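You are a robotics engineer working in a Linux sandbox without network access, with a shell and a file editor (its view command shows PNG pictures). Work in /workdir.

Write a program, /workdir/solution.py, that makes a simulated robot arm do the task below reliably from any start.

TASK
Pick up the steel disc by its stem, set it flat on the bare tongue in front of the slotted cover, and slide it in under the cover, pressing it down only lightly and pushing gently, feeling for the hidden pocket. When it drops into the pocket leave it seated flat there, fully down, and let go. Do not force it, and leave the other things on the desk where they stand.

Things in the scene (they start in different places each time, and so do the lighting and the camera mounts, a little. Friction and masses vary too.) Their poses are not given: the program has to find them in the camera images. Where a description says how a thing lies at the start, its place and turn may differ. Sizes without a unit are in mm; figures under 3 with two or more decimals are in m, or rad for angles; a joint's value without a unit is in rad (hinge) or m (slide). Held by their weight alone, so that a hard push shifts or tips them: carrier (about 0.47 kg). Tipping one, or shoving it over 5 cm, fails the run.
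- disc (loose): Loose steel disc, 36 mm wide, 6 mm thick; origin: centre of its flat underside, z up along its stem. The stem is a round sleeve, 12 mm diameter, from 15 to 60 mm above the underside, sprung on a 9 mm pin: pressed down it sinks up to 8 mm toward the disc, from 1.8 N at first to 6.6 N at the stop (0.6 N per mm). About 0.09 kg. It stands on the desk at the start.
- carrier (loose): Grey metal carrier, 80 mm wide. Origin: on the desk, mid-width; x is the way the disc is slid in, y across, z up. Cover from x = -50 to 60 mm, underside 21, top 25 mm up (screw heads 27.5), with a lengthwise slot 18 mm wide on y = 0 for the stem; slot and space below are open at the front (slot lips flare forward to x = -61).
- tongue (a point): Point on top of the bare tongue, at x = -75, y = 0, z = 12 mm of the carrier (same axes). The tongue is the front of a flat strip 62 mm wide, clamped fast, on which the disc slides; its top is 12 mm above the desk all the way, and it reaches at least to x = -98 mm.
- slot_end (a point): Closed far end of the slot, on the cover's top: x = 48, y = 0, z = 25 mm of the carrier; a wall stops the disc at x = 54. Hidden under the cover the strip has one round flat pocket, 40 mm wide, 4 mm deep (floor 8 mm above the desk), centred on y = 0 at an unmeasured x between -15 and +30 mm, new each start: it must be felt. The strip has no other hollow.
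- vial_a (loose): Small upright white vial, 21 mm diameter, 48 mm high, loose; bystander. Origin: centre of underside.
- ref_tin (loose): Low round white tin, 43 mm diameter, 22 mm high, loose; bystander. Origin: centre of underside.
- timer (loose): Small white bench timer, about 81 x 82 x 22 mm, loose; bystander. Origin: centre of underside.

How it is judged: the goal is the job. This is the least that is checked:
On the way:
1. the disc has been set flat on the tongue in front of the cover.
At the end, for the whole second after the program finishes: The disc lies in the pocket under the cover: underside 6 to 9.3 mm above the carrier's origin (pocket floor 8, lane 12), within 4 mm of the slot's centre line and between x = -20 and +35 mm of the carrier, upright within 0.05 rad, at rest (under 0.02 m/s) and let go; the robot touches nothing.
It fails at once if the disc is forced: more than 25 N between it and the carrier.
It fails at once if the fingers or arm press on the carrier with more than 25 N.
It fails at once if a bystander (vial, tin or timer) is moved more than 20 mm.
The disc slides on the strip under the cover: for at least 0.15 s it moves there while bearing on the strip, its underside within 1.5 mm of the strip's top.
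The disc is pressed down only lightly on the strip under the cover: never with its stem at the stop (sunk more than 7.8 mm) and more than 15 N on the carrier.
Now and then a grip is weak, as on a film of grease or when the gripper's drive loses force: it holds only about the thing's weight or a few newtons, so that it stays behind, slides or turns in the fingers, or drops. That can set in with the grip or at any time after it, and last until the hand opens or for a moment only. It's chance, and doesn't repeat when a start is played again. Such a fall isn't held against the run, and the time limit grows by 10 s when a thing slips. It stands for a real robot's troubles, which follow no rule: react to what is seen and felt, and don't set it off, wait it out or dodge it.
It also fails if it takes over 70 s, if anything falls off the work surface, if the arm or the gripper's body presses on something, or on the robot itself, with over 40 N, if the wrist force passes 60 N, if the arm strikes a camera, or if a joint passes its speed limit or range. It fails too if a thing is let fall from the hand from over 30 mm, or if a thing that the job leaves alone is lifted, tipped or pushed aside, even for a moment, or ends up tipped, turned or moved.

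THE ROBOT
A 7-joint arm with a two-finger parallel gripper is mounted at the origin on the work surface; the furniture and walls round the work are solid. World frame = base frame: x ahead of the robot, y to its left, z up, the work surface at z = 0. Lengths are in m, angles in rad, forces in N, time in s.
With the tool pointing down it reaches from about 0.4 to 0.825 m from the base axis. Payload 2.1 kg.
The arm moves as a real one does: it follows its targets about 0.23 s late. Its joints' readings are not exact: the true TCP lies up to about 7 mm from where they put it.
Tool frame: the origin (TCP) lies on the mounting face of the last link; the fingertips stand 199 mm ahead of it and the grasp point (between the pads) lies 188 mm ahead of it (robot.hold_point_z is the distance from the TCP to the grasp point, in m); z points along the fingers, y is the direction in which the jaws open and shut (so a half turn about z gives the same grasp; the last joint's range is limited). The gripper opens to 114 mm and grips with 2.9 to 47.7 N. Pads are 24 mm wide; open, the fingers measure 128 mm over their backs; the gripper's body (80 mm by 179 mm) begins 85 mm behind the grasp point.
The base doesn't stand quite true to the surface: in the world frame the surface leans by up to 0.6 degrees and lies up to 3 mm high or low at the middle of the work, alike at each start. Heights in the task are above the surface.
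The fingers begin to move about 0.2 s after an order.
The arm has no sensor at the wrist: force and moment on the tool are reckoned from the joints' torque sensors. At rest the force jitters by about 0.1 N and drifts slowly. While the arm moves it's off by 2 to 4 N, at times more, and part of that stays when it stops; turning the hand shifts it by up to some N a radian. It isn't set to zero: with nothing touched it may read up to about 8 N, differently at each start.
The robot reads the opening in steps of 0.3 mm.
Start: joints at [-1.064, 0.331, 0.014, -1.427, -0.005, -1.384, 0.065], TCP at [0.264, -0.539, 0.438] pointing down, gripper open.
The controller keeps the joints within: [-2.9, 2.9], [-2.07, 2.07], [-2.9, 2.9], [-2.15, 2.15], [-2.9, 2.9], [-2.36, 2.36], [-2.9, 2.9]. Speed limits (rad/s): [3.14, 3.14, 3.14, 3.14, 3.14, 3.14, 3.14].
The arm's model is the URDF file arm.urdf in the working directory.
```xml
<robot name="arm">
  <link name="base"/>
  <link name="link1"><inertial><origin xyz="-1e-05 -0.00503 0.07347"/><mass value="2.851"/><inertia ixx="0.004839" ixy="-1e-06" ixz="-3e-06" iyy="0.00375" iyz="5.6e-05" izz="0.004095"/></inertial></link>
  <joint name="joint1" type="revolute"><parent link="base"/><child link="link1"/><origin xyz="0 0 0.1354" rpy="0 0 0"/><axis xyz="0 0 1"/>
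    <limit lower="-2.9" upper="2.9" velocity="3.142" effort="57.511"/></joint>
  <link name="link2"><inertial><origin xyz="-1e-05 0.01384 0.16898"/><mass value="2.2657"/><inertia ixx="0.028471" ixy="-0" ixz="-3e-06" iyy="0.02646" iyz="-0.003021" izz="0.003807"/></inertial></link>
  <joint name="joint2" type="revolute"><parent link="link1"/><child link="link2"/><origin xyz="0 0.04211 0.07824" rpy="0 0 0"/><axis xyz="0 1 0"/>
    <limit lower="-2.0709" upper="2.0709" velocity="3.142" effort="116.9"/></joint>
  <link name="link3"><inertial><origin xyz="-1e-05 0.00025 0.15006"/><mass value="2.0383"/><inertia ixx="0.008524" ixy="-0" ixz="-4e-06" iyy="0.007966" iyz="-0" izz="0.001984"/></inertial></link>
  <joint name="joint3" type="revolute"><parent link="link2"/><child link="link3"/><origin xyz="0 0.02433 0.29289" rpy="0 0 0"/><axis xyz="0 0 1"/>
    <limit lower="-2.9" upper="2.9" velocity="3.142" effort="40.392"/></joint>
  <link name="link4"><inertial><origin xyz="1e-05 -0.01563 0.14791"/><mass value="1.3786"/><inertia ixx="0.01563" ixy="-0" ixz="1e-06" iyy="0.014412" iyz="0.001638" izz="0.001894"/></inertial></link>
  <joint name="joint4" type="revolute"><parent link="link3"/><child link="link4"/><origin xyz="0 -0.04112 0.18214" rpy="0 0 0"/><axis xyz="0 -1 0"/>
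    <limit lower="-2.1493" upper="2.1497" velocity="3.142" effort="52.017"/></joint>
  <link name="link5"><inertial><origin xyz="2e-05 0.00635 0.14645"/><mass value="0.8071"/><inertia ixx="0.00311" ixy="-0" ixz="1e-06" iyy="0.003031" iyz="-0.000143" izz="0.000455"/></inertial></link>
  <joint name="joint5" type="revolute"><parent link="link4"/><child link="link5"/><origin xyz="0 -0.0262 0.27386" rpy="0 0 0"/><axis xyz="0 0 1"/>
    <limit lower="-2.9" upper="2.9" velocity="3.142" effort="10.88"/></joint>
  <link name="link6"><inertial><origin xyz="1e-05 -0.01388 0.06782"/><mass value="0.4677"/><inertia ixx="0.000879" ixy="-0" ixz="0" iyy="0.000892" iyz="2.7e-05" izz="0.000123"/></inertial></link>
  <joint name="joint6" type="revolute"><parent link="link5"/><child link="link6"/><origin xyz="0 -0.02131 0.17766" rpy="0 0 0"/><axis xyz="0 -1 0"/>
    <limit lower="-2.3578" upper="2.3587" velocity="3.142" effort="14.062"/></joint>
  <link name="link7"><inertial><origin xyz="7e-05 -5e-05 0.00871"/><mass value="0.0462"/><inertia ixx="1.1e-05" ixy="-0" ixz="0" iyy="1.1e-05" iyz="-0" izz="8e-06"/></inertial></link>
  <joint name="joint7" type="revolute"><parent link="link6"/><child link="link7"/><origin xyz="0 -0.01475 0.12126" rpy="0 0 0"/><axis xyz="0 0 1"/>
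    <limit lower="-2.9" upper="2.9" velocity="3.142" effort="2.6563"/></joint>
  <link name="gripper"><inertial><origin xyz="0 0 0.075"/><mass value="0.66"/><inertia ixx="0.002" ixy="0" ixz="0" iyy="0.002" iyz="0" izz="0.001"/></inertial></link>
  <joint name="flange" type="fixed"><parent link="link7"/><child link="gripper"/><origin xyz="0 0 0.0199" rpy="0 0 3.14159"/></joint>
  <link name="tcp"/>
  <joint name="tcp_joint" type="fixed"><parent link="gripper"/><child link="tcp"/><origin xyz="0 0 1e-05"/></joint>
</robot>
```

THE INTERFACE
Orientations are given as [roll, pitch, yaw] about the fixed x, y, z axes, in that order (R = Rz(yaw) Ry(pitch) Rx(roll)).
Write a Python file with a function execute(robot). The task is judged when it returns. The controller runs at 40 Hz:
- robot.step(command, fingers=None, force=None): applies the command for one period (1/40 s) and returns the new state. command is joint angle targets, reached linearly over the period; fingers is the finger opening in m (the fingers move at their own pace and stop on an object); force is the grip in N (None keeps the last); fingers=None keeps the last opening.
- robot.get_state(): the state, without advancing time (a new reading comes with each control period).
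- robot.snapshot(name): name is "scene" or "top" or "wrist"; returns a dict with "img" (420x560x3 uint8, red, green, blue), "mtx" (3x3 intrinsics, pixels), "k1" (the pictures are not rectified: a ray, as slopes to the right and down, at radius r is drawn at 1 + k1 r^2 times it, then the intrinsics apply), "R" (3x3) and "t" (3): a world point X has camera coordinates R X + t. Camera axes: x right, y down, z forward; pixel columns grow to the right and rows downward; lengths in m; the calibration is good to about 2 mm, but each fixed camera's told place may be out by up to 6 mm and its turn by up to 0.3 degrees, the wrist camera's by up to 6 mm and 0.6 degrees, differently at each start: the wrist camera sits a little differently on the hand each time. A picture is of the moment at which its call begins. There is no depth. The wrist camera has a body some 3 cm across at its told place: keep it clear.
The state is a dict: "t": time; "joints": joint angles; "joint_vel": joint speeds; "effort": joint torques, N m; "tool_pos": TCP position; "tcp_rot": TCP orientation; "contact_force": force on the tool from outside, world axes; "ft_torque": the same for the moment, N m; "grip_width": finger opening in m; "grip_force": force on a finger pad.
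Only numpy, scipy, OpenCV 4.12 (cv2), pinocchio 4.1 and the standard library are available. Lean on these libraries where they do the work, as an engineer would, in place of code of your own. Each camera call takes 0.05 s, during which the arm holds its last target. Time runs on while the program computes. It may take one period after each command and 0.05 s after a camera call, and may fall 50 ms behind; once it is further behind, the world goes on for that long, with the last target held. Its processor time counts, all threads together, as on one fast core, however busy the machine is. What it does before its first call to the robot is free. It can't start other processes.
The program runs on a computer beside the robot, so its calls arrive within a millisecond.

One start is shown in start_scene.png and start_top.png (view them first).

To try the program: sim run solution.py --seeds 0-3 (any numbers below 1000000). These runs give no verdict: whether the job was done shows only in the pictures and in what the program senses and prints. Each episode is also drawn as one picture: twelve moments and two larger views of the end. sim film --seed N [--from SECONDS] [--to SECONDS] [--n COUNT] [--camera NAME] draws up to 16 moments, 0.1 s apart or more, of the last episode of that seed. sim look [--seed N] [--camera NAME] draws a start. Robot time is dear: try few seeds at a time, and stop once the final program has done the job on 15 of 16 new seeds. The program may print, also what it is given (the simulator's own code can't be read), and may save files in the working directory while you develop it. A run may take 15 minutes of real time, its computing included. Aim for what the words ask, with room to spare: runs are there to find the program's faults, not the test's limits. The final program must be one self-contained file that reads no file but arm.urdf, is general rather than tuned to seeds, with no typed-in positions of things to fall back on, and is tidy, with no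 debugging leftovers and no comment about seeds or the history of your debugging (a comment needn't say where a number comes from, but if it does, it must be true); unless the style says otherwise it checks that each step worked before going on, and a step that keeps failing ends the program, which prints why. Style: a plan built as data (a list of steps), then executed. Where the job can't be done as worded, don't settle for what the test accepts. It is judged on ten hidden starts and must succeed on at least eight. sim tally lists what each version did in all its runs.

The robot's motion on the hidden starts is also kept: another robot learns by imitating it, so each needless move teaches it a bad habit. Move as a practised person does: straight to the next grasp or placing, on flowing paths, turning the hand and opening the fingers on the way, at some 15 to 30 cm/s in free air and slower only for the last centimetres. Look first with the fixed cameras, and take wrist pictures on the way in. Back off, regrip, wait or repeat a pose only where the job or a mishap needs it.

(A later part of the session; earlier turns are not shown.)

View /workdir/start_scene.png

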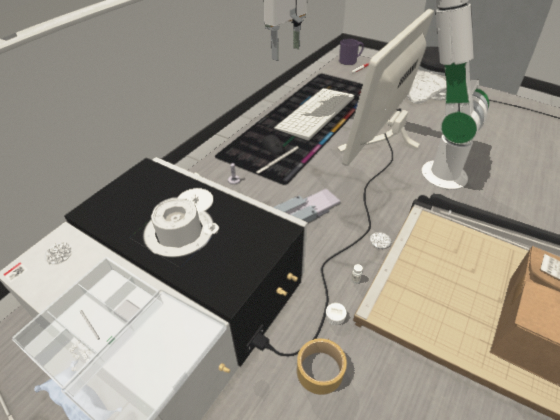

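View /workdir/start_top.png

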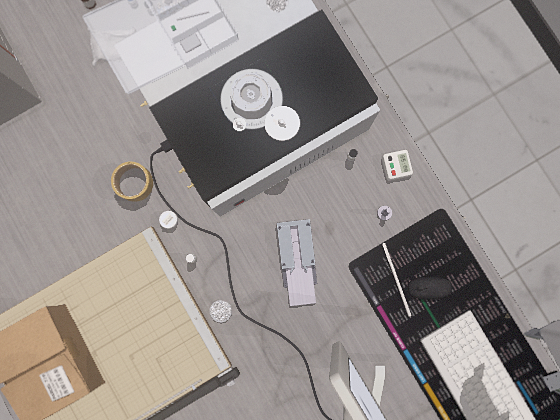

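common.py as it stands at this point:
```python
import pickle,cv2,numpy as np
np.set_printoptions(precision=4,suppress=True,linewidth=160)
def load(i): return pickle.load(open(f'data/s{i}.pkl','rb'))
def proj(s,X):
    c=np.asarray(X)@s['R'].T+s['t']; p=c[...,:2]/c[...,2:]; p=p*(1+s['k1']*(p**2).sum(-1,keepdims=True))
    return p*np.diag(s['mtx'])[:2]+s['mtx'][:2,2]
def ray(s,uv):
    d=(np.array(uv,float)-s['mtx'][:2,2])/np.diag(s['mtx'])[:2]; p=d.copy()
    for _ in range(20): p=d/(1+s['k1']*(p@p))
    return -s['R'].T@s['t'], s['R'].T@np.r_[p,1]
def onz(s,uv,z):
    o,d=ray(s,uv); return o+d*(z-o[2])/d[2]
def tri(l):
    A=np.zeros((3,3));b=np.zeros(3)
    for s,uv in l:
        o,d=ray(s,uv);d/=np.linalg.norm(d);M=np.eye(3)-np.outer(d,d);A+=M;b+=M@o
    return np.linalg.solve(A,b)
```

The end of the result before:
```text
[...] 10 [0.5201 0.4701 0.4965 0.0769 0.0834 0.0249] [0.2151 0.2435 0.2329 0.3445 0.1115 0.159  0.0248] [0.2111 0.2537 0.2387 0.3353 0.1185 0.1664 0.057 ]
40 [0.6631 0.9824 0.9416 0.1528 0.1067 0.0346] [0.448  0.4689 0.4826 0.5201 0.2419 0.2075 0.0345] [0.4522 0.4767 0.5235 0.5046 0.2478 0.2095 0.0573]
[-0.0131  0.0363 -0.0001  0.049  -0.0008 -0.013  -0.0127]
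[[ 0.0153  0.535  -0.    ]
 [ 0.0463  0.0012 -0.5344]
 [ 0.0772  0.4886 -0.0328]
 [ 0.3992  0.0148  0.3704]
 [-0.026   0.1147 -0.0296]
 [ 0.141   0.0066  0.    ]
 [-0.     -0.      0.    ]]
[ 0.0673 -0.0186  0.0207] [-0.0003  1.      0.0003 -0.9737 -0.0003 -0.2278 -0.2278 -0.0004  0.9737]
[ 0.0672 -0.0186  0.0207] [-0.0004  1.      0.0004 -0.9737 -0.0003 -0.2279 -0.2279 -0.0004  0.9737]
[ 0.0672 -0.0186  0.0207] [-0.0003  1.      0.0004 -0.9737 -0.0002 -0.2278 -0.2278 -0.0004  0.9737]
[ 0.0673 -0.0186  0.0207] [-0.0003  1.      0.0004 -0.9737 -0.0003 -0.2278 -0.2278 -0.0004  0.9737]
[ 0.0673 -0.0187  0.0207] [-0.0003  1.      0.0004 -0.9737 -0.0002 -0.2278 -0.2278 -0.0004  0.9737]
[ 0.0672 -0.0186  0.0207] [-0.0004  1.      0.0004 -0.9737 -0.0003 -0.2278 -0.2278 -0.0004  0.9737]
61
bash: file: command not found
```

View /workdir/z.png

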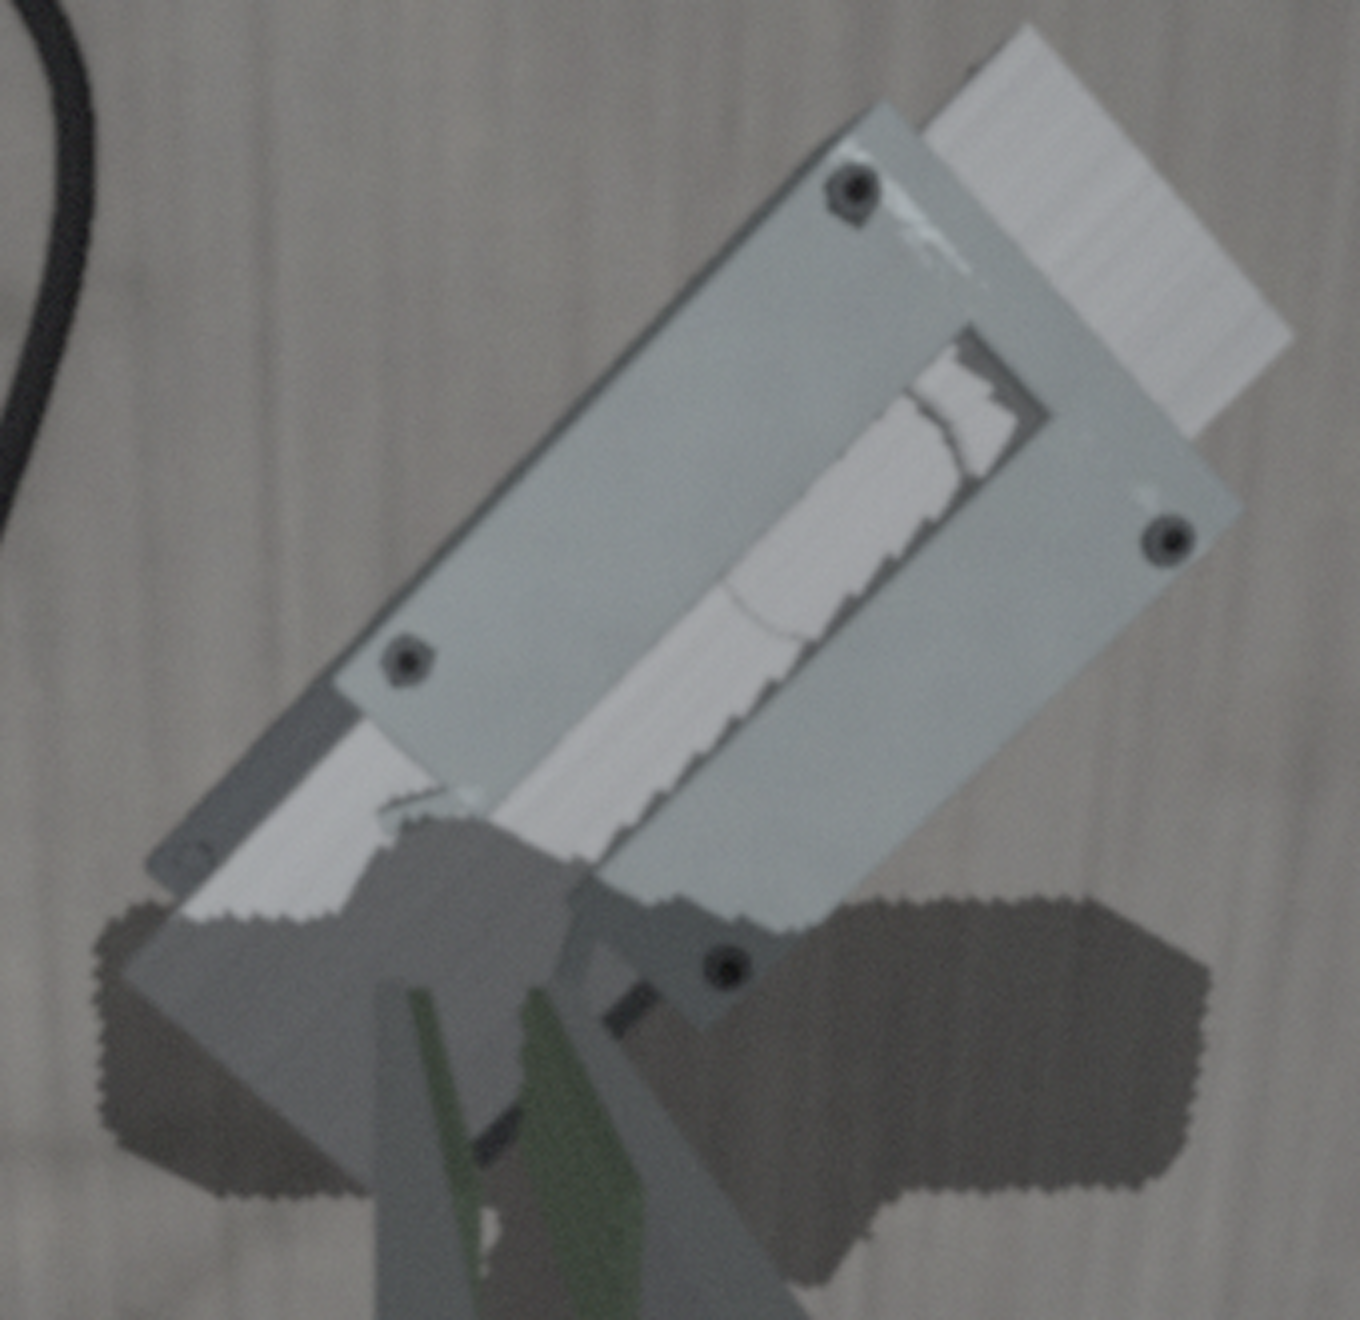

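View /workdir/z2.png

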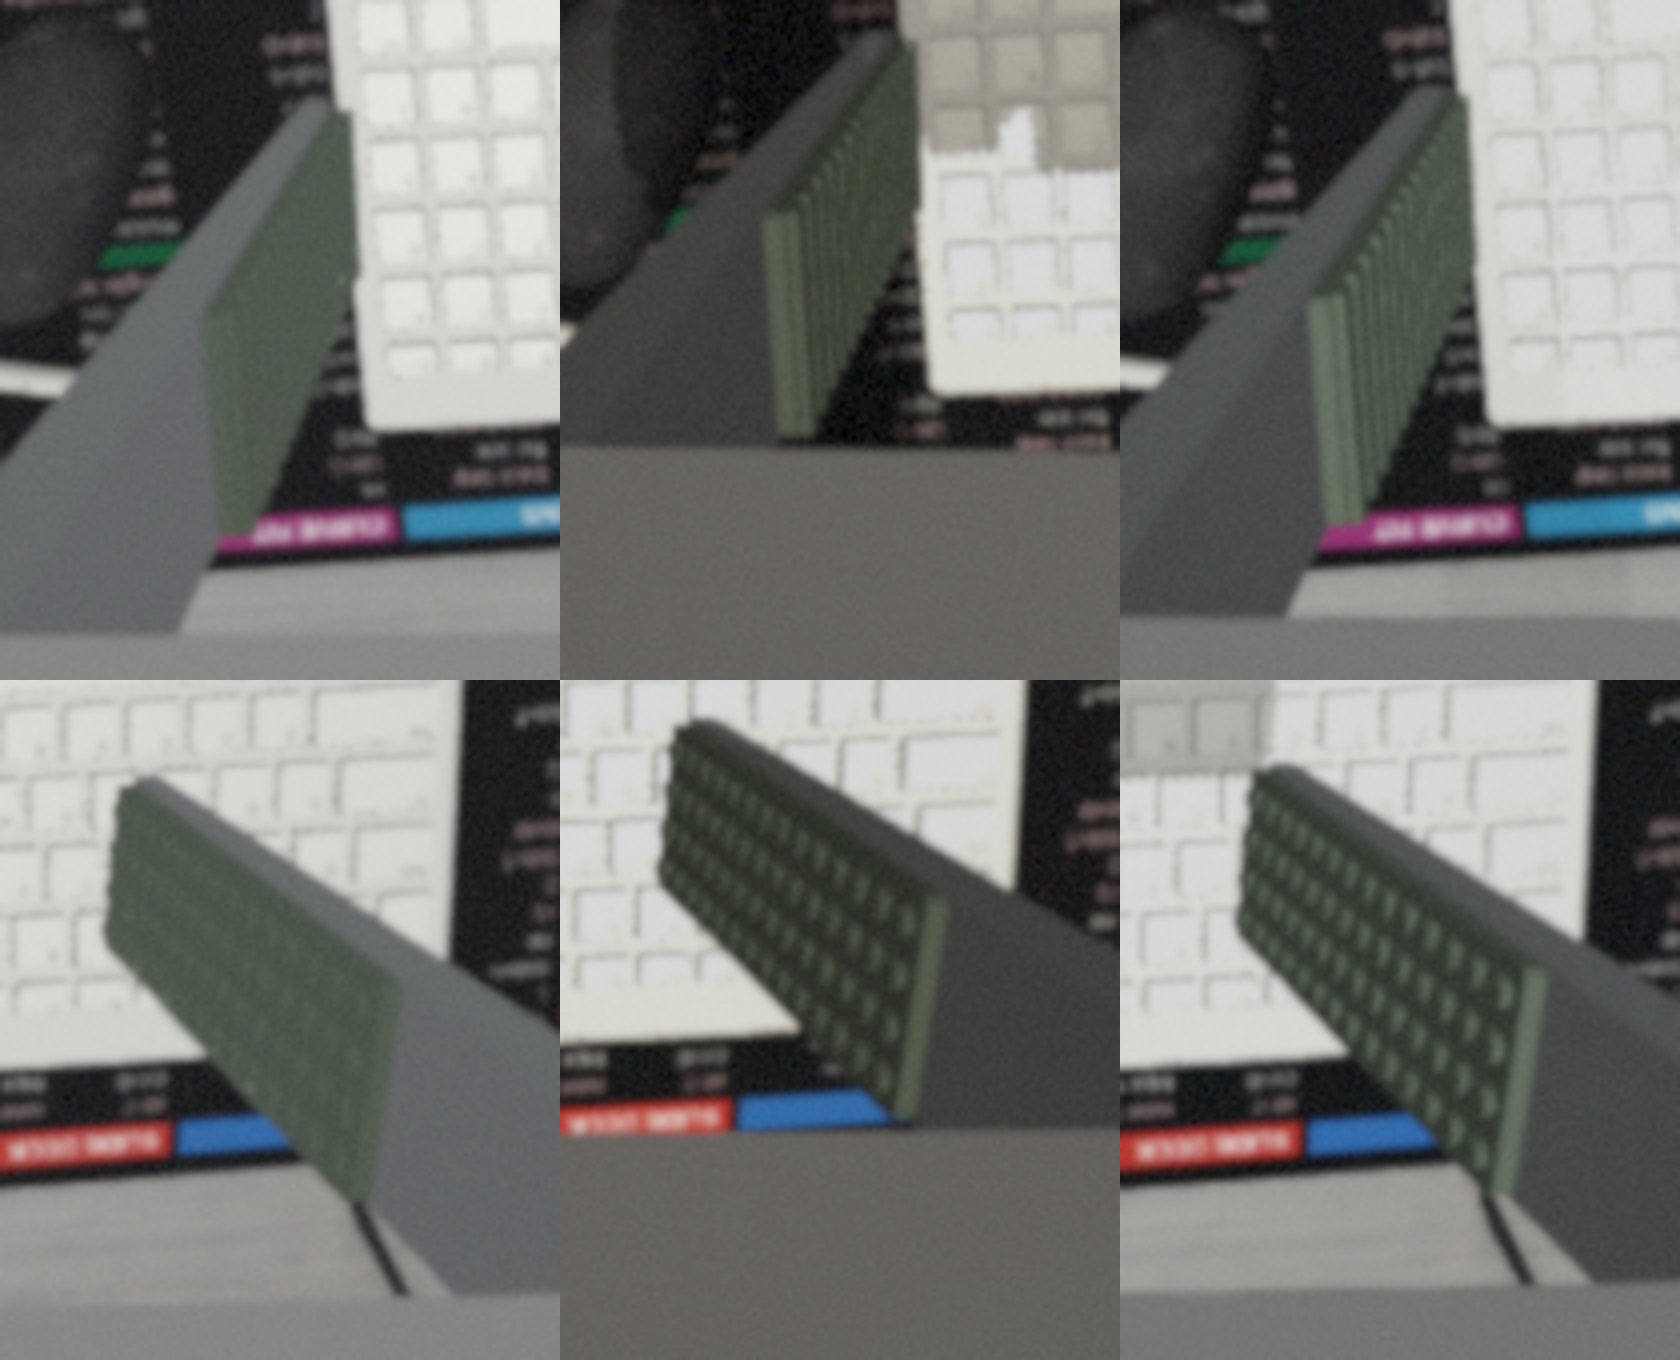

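```bash
cd /workdir; cat > g2.py <<'E'
from common import *
from scipy.optimize import least_squares
from scipy.spatial.transform import Rotation as Ro
log,pics=pickle.load(open('data/ex1.pkl','rb'))
s=pics[4][1]
f=lambda u,v:np.array([(u+.5)/4-.5+200,(v+.5)/4-.5])
uv=np.array([f(333,682),f(882,98),f(1242,510),f(703,1032),f(968,324),f(1053,413)])
P=np.array([[-50,40,25],[60,40,25],[60,-40,25],[-50,-40,25],[48,9,25],[48,-9,25]])/1e3
def W(p,P): return Ro.from_euler('xyz',p[3:]).apply(P)+p[:3]
r=least_squares(lambda p:np.r_[(proj(s,W(p,P))-uv).ravel(),p[3:5]*30],[.5,0,0,0,0,-.2]);print(r.x,r.fun)
R=Ro.from_euler('xyz',r.x[3:]).as_matrix();c=dict(s,R=s['R']@R,t=s['R']@r.x[:3]+s['t'])
for a in [(408,661),(856,190),(1172,541),(730,970)]: print(onz(c,f(*a),.0276)*1e3)
print(onz(c,f(148,865),.005),onz(c,f(122,970),.012),onz(c,f(378,812),.025))
# pads
for i,col in ((0,0),(4,1),(6,2)):
    d=load(i);st=d['state'];s=d['wrist'];R=Ro.from_euler('xyz',st['tcp_rot']).as_matrix()
    c=dict(s,R=s['R']@R,t=s['R']@st['tool_pos']+s['t'])
    L={0:[(328,108),(203,320),(220,533),(250,533),(355,280)],1:[(893,42),(763,212),(778,437),(812,437),(918,212)],2:[(1447,95),(1308,297),(1326,522),(1362,522),(1472,265)]}[col]
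    Rr={0:[(138,787),(402,990),(368,1203),(352,1200),(106,938),(120,790)],1:[(692,728),(946,897),(915,1117),(895,1117),(660,878),(675,730)],2:[(1268,772),(1546,968),(1512,1195),(1493,1195),(1238,928),(1253,775)]}[col]
    for pts,x0,y0,sg in ((L,120,0,-1),(Rr,400,680,1)):
        for k,(u,v) in enumerate(pts):
            o,dd=ray(c,[(u-560*col+.5)/4-.5+x0,(v-y0+.5)/4-.5+220]);y=sg*(st['grip_width']/2+(.0025 if k<3 else .0005))
            print(i,sg,k,np.round((o+dd*(y-o[1])/dd[1])*1e3,1),end=' | ')
        print()
print(cv2.imread('pics/look_1.png').shape)
E
python3 g2.py; ls pics | head -70 | tr '\n' ' '
```

```text
[ 0.503  -0.0046  0.0017  0.0104  0.0148 -0.2376] [-0.1711 -0.2624  0.3263 -0.5245  0.7094 -0.5437  0.4028 -0.1816 -0.2072  0.4817 -1.0284  1.0168  0.3111  0.4447]
[-40.2557  34.2338  27.6   ]
[48.0779 34.1182 27.6   ]
[ 48.2779 -34.5493  27.6   ]
[-40.3759 -34.4151  27.6   ]
[-0.0941  0.0395  0.005 ] [-0.1084  0.0315  0.012 ] [-0.0596  0.0215  0.025 ]
0 -1 0 [  6.2 -59.2 201. ] | 0 -1 1 [  4.4 -59.2 144.4] | 0 -1 2 [-18.2 -59.2 144.3] | 0 -1 3 [-20.3 -57.2 147.3] | 0 -1 4 [-19.2 -57.2 202.9] | 
0 1 0 [  9.4  59.2 191.7] | 0 1 1 [  9.5  59.2 135.6] | 0 1 2 [-11.7  59.2 135.5] | 0 1 3 [-10.9  57.2 134.8] | 0 1 4 [-11.1  57.2 191.9] | 0 1 5 [  8.8  57.2 192.2] | 
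4 -1 0 [ 13.8 -59.2 206.1] | 4 -1 1 [ 14.3 -59.2 146.9] | 4 -1 2 [ -8.8 -59.2 146. ] | 4 -1 3 [-11.4 -57.2 150.4] | 4 -1 4 [-11.  -57.2 207.1] | 
4 1 0 [ 16.1  59.2 195. ] | 4 1 1 [ 16.5  59.2 139.7] | 4 1 2 [ -5.2  59.2 139.3] | 4 1 3 [ -5.1  57.2 139.1] | 4 1 4 [ -4.4  57.2 195.5] | 4 1 5 [ 15.7  57.2 195.4] | 
6 -1 0 [  8.1 -59.2 200.7] | 6 -1 1 [  8.6 -59.2 140.7] | 6 -1 2 [-14.4 -59.2 140.4] | 6 -1 3 [-17.5 -57.2 145. ] | 6 -1 4 [-16.3 -57.2 201.4] | 
6 1 0 [ 12.1  59.2 189.4] | 6 1 1 [ 12.9  59.2 132.9] | 6 1 2 [ -8.9  59.2 132.5] | 6 1 3 [ -8.6  57.2 132.1] | 6 1 4 [ -8.4  57.2 188.8] | 6 1 5 [ 11.8  57.2 189. ] | 
(420, 560, 3)
film_13_0.png look_1.png look_10.png look_11.png look_12.png look_13.png look_14.png look_15.png look_16.png look_17.png look_18.png look_19.png look_2.png look_20.png look_21.png look_22.png look_23.png look_24.png look_25.png look_26.png look_27.png look_28.png look_29.png look_3.png look_30.png look_31.png look_32.png look_33.png look_34.png look_35.png look_36.png look_37.png look_38.png look_39.png look_4.png look_40.png look_41.png look_42.png look_43.png look_44.png look_45.png look_46.png look_47.png look_48.png look_49.png look_5.png look_50.png look_51.png look_52.png look_53.png look_54.png look_55.png look_56.png look_57.png look_58.png look_59.png look_6.png look_60.png look_7.png look_8.png look_9.png
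```

```bash
cd /workdir; cat > vis.py <<'E'
import cv2
import numpy as np
from scipy.optimize import least_squares
from scipy.spatial import cKDTree
from scipy.spatial.transform import Rotation

MM = 1e-3
REACH = (0.38, 0.825)
DISC_RADIUS, DISC_THICKNESS, STEM_TOP = 18 * MM, 6 * MM, 60 * MM
SCREWS = np.array([[-40, 34, 27.5], [48, 34, 27.5], [48, -34, 27.5], [-40, -34, 27.5]]) * MM
PAD_X, PAD_Z, PAD_DEPTH = 11 * MM, (141 * MM, 198 * MM), (0.5 * MM, 2.5 * MM)

class Mishap(Exception): pass

def pose(position, rotvec=(0, 0, 0)):
    T = np.eye(4)
    T[:3, :3], T[:3, 3] = cv2.Rodrigues(np.array(rotvec, float))[0], position
    return T

def apply(T, points):
    return np.asarray(points) @ T[:3, :3].T + T[:3, 3]

#BEGIN
class View:
    """A picture with its camera model; `extrinsic` takes world points to the camera."""

    def __init__(self, shot):
        self.rgb = shot["img"].astype(np.float32)
        self.log = np.log(cv2.cvtColor(self.rgb, cv2.COLOR_RGB2GRAY) + 8)
        self.focal, self.centre = np.diag(shot["mtx"])[:2], shot["mtx"][:2, 2]
        self.k1 = shot["k1"]
        self.extrinsic = np.eye(4)
        self.extrinsic[:3, :3], self.extrinsic[:3, 3] = shot["R"], shot["t"]

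    def project(self, points):
        c = apply(self.extrinsic, points)
        slope = c[..., :2] / c[..., 2:]
        stretch = 1 + self.k1 * (slope ** 2).sum(-1, keepdims=True)
        return slope * stretch * self.focal + self.centre

    def at(self, points):
        """Log brightness at world points."""
        return sample(self.log, self.project(points))


def sample(image, pixels):
    """Bilinear samples of an image at an array of (column, row) places."""
    grid = pixels.astype(np.float32).reshape(-1, pixels.shape[-2], 2)
    values = cv2.remap(image, grid, None, cv2.INTER_LINEAR, borderMode=cv2.BORDER_REPLICATE)
    return values.reshape(pixels.shape[:-1])


def lattice(xs, ys, zs):
    return np.stack(np.meshgrid(xs, ys, np.atleast_1d(zs), indexing="ij"), -1).squeeze()


def blur(image, sigma):
    return cv2.GaussianBlur(image, (0, 0), sigma)


def peaks(score, floor, size=5):
    """Indices of the local maxima above a floor, best first."""
    found = np.argwhere((score >= cv2.dilate(score, np.ones((size, size)))) & (score > floor))
    return found[np.argsort(-score[tuple(found.T)])]


def plan_view(view, height, pitch=2 * MM):
    """The desk redrawn from straight above: brightness, world places and a mask of the reach."""
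    places = lattice(np.arange(0.25, REACH[1], pitch), np.arange(-0.55, 0.55, pitch), height)
    radius = np.hypot(places[..., 0], places[..., 1])
    return view.at(places), places, (radius > REACH[0]) & (radius < REACH[1])


def carrier_sketch():
    """Points on the carrier's upper faces and the rough relative brightness of each."""
    points = lattice(np.arange(-93, 58, 2.0), np.arange(-37, 38, 2.0), 25.0).reshape(-1, 3)
    x, y = points[:, 0], np.abs(points[:, 1])
    shade = np.zeros(len(points))
    strip, rail = ((x < -50) & (y < 31)) | ((x < 48) & (y < 9)), (x < -50) & (y > 31)
    shade[strip], points[strip, 2] = 1.0, 12
    shade[rail], points[rail, 2] = -1.0, 6
    shade[cKDTree(SCREWS[:, :2] / MM).query(points[:, :2])[0] < 3.5] = -2.0
    return points * MM, shade


def spot_carrier(view):
    """Carrier pose from overhead: four dark screw heads, told from clutter by a sketch."""
    image, places, reachable = plan_view(view, SCREWS[0, 2])
    dark = (blur(image, 2.5) - blur(image, 0.8)) * reachable
    plain = blur(image, 4) > np.median(image) - 0.5
    dots = places[tuple(peaks(dark * plain, 0.06).T)][:, :2]
    tree = cKDTree(dots)
    span, length = SCREWS[0, 1] * 2, SCREWS[1, 0] - SCREWS[0, 0]
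    pairs = tree.query_pairs(span + 4 * MM, output_type="ndarray")
    pairs = np.vstack([pairs, pairs[:, ::-1]])
    across = dots[pairs[:, 0]] - dots[pairs[:, 1]]
    wide = np.linalg.norm(across, axis=1) > span - 4 * MM
    pairs, across = pairs[wide], across[wide]
    along = across[:, ::-1] * [1, -1] * length / span
    miss, far = tree.query(dots[pairs] + along[:, None])
    points, shade = carrier_sketch()
    best, best_score = None, 0.4
    for (left, right), (far_left, far_right) in zip(*(a[miss.max(1) < 7 * MM] for a in (pairs, far))):
        heads = dots[[left, far_left, far_right, right]]
        dx, dy = heads[1] + heads[2] - heads[0] - heads[3]
        T = pose([0, 0, 0], [0, 0, np.arctan2(dy, dx)])
        T[:2, 3] = heads.mean(0) - apply(T, SCREWS).mean(0)[:2]
        score = np.corrcoef(view.at(apply(T, points)), shade)[0, 1]
        SC.append(score)
        if score > best_score:
            best, best_score = T, score
    return best


def ring(radius, count=48):
    angle = np.linspace(0, 2 * np.pi, count, endpoint=False)
    return radius * np.stack([np.cos(angle), np.sin(angle), 0 * angle], -1)


def spot_disc(view):
    """Disc position from overhead: a bright ring round a dark hub, on plain desk."""
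    image, places, reachable = plan_view(view, DISC_THICKNESS)
    radius = np.linalg.norm(lattice(*[np.arange(-24, 25, 2) * MM] * 2, 0), axis=-1)
    sketch = blur(np.select([radius < 7 * MM, radius < DISC_RADIUS], [-1.5, 1]).astype("f4"), 0.8)
    match = np.pad(cv2.matchTemplate(image, sketch, cv2.TM_CCOEFF_NORMED), len(sketch) // 2)
    desk = np.median(image[reachable])
    best, best_score = None, 0.7
    for index in map(tuple, peaks(match * reachable, 0.25)[:40]):
        face, outside = (view.at(places[index] + ring(r * MM)) for r in (14.5, 22))
        score = match[index] + np.mean(face - outside > 0.04) - np.median(np.abs(outside - desk))
        SD.append(score)
        if score > best_score:
            best, best_score = places[index] * [1, 1, 0], score
    return best
SC=[];SD=[]
E
cat > t1.py <<'E'
from common import *
import vis,time
cv2.setNumThreads(1)
ref=load(0)['top'];orb=cv2.SIFT_create(1500);k0,d0=orb.detectAndCompute(ref['img'],None)
shots=[load(i)['top'] for i in range(12)]+[dict(ref,img=cv2.imread(f'pics/look_{i}.png')[...,::-1].copy()) for i in range(1,61)]
out=[];P=[]
for i,s in enumerate(shots):
    v=vis.View(s);vis.SC.clear();vis.SD.clear();t=time.process_time();C=vis.spot_carrier(v);t1=time.process_time();Dd=vis.spot_disc(v);t2=time.process_time()
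    k,d=orb.detectAndCompute(s['img'],None);m=cv2.BFMatcher(crossCheck=True).match(d,d0)
    H,_=cv2.findHomography(np.array([k[a.queryIdx].pt for a in m]),np.array([k0[a.trainIdx].pt for a in m]),cv2.RANSAC,2)
    fix=lambda X:onz(ref,cv2.perspectiveTransform(v.project(X)[None,None],H)[0,0],0)
    im=s['img'][...,::-1].copy()
    if C is not None:
        for p in v.project(vis.apply(C,np.r_[vis.SCREWS,[[-.075,0,.012]]])): cv2.circle(im,tuple(np.int32(p.round())),2,(0,0,255),-1)
    if Dd is not None: cv2.circle(im,tuple(np.int32(v.project(Dd).round())),11,(0,255,0),1)
    out.append(im[130:320,230:440])
    if C is not None and Dd is not None: a,b=fix(Dd),fix(C[:3,3]);P.append(np.r_[a[:2],a[:2]@[.87,.494],b[:2],b[:2]@[.87,.494],np.arctan2(C[1,0],C[0,0]),vis.apply(np.linalg.inv(C),Dd)[:2]])
    print(i,np.round(sorted(vis.SC)[::-1][:3],2),np.round(sorted(vis.SD)[::-1][:3],2),'%.3f %.3f'%(t1-t,t2-t1))
P=np.array(P);print(len(P),P.min(0),P.max(0),sep='\n')
cv2.imwrite('z.png',np.vstack([np.hstack(out[i:i+9]) for i in range(0,72,9)]))
E
python3 t1.py
```

View /workdir/z.png

```text
0 [0.73 0.47 0.27] [1.49 1.35 1.3 ] 0.021 0.019
1 [0.76 0.44 0.4 ] [1.23 1.19 1.16] 0.016 0.015
2 [0.83 0.28 0.25] [1.77 1.16 1.13] 0.019 0.016
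3 [0.58 0.43 0.32] [1.48 1.27 1.25] 0.020 0.018
4 [0.86 0.58 0.31] [1.67 1.22 1.  ] 0.017 0.017
5 [0.71 0.56 0.37] [1.69 1.07 1.02] 0.021 0.017
6 [0.83 0.62 0.23] [1.69 1.24 1.1 ] 0.020 0.019
7 [0.79 0.73 0.56] [1.6  1.24 1.13] 0.016 0.015
8 [0.75 0.26 0.25] [1.71 1.22 0.96] 0.019 0.018
9 [0.86 0.64 0.32] [1.8  1.12 1.08] 0.020 0.014
10 [0.81 0.46 0.26] [1.62 1.23 1.1 ] 0.022 0.016
11 [0.73 0.58 0.41] [1.62 1.33 0.92] 0.024 0.015
12 [0.51 0.37 0.35] [1.55 1.12 0.99] 0.024 0.014
13 [0.58 0.5  0.34] [1.53 1.38 0.95] 0.018 0.015
14 [0.81 0.56 0.34] [1.75 1.27 1.11] 0.018 0.016
15 [0.67 0.32 0.31] [1.53 1.33 1.06] 0.025 0.019
16 [0.81 0.53 0.34] [1.62 1.1  1.04] 0.020 0.018
17 [0.54 0.29 0.24] [1.57 1.14 1.13] 0.027 0.018
18 [0.88 0.49 0.28] [1.57 1.22 1.05] 0.016 0.014
19 [0.71 0.58 0.55] [1.65 1.22 1.03] 0.016 0.015
20 [0.84 0.36 0.26] [1.71 1.26 1.1 ] 0.020 0.015
21 [0.93 0.75 0.44] [1.79 1.22 1.13] 0.019 0.017
22 [0.69 0.52 0.38] [1.6  1.38 1.05] 0.020 0.017
23 [0.66 0.37 0.31] [1.65 1.23 0.97] 0.019 0.018
24 [0.75 0.25 0.17] [1.7  1.2  0.95] 0.014 0.013
25 [0.51 0.31 0.31] [1.57 1.11 0.98] 0.017 0.014
26 [0.81 0.37 0.37] [1.62 1.11 1.1 ] 0.020 0.016
27 [0.77 0.35 0.31] [1.65 1.24 1.23] 0.023 0.017
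28 [0.83 0.36 0.26] [1.58 1.27 0.99] 0.021 0.018
29 [0.64 0.16 0.12] [1.67 1.22 1.02] 0.018 0.018
30 [0.7  0.28 0.24] [1.58 1.21 1.13] 0.019 0.015
31 [0.85 0.26 0.24] [1.73 1.23 1.06] 0.015 0.015
32 [0.84 0.42 0.32] [1.67 1.36 1.12] 0.022 0.017
33 [0.82 0.59 0.27] [1.74 1.25 1.21] 0.022 0.018
34 [0.72 0.26 0.25] [1.57 1.14 1.05] 0.024 0.018
35 [0.69 0.4  0.28] [1.52 1.08 1.01] 0.019 0.019
36 [0.78 0.74 0.5 ] [1.61 1.15 1.11] 0.020 0.015
37 [0.58 0.36 0.29] [1.54 1.31 1.13] 0.023 0.017
38 [0.84 0.61 0.25] [1.49 1.27 0.97] 0.021 0.016
39 [0.91 0.68 0.31] [1.83 1.28 1.18] 0.022 0.017
40 [0.8  0.38 0.33] [1.67 1.19 1.12] 0.021 0.018
41 [0.88 0.47 0.26] [1.52 1.22 1.  ] 0.019 0.016
42 [0.67 0.33 0.33] [1.55 1.32 1.24] 0.020 0.016
43 [0.87 0.46 0.27] [1.66 1.04 0.99] 0.019 0.016
44 [0.66 0.26 0.23] [1.58 1.33 1.05] 0.026 0.018
45 [0.81 0.59 0.32] [1.71 1.36 1.09] 0.021 0.017
46 [0.87 0.32 0.29] [1.78 1.27 1.01] 0.022 0.016
47 [0.75 0.41 0.36] [1.69 1.08 0.97] 0.021 0.017
48 [0.83 0.57 0.39] [1.67 1.4  1.08] 0.020 0.017
49 [0.85 0.49 0.38] [1.76 1.37 1.16] 0.020 0.016
50 [0.68 0.36 0.28] [1.54 1.21 1.11] 0.023 0.018
51 [0.83 0.35 0.29] [1.8 1.2 1.1] 0.021 0.019
52 [0.69 0.56 0.42] [1.66 1.33 1.18] 0.026 0.019
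53 [0.9  0.67 0.32] [1.85 1.2  1.18] 0.019 0.018
54 [0.81 0.5  0.26] [1.72 1.   0.99] 0.019 0.019
55 [0.59 0.25 0.25] [1.58 1.25 1.04] 0.017 0.015
56 [0.82 0.59 0.28] [1.76 1.24 1.03] 0.020 0.018
57 [0.6  0.39 0.24] [1.62 1.02 0.98] 0.022 0.017
58 [0.8  0.48 0.22] [1.71 1.27 1.15] 0.018 0.018
59 [0.66 0.35 0.25] [1.46 1.28 1.25] 0.019 0.018
60 [0.7  0.28 0.28] [1.55 1.29 1.18] 0.029 0.018
61 [0.81 0.43 0.39] [1.54 1.32 1.06] 0.020 0.018
62 [0.78 0.36 0.25] [1.7  1.09 1.06] 0.023 0.018
63 [0.89 0.25 0.21] [1.76 1.27 1.04] 0.020 0.018
64 [0.75 0.48 0.28] [1.44 1.35 1.08] 0.021 0.017
65 [0.83 0.68 0.48] [1.58 1.25 1.24] 0.021 0.017
66 [0.69 0.61 0.37] [1.65 1.11 0.96] 0.021 0.016
67 [0.72 0.54 0.34] [1.73 1.19 1.08] 0.020 0.019
68 [0.75 0.53 0.42] [1.69 1.37 1.2 ] 0.025 0.017
69 [0.5  0.43 0.31] [1.58 1.29 1.  ] 0.024 0.018
70 [0.88 0.46 0.28] [1.63 1.1  0.97] 0.018 0.016
71 [0.89 0.39 0.29] [1.53 1.33 1.13] 0.020 0.019
72
[ 0.5217 -0.3433  0.3488  0.475  -0.1614  0.3454 -0.2562 -0.0167 -0.3419]
[0.6783 0.2349 0.6    0.5964 0.0182 0.4594 0.1518 0.2054 0.2841]
```

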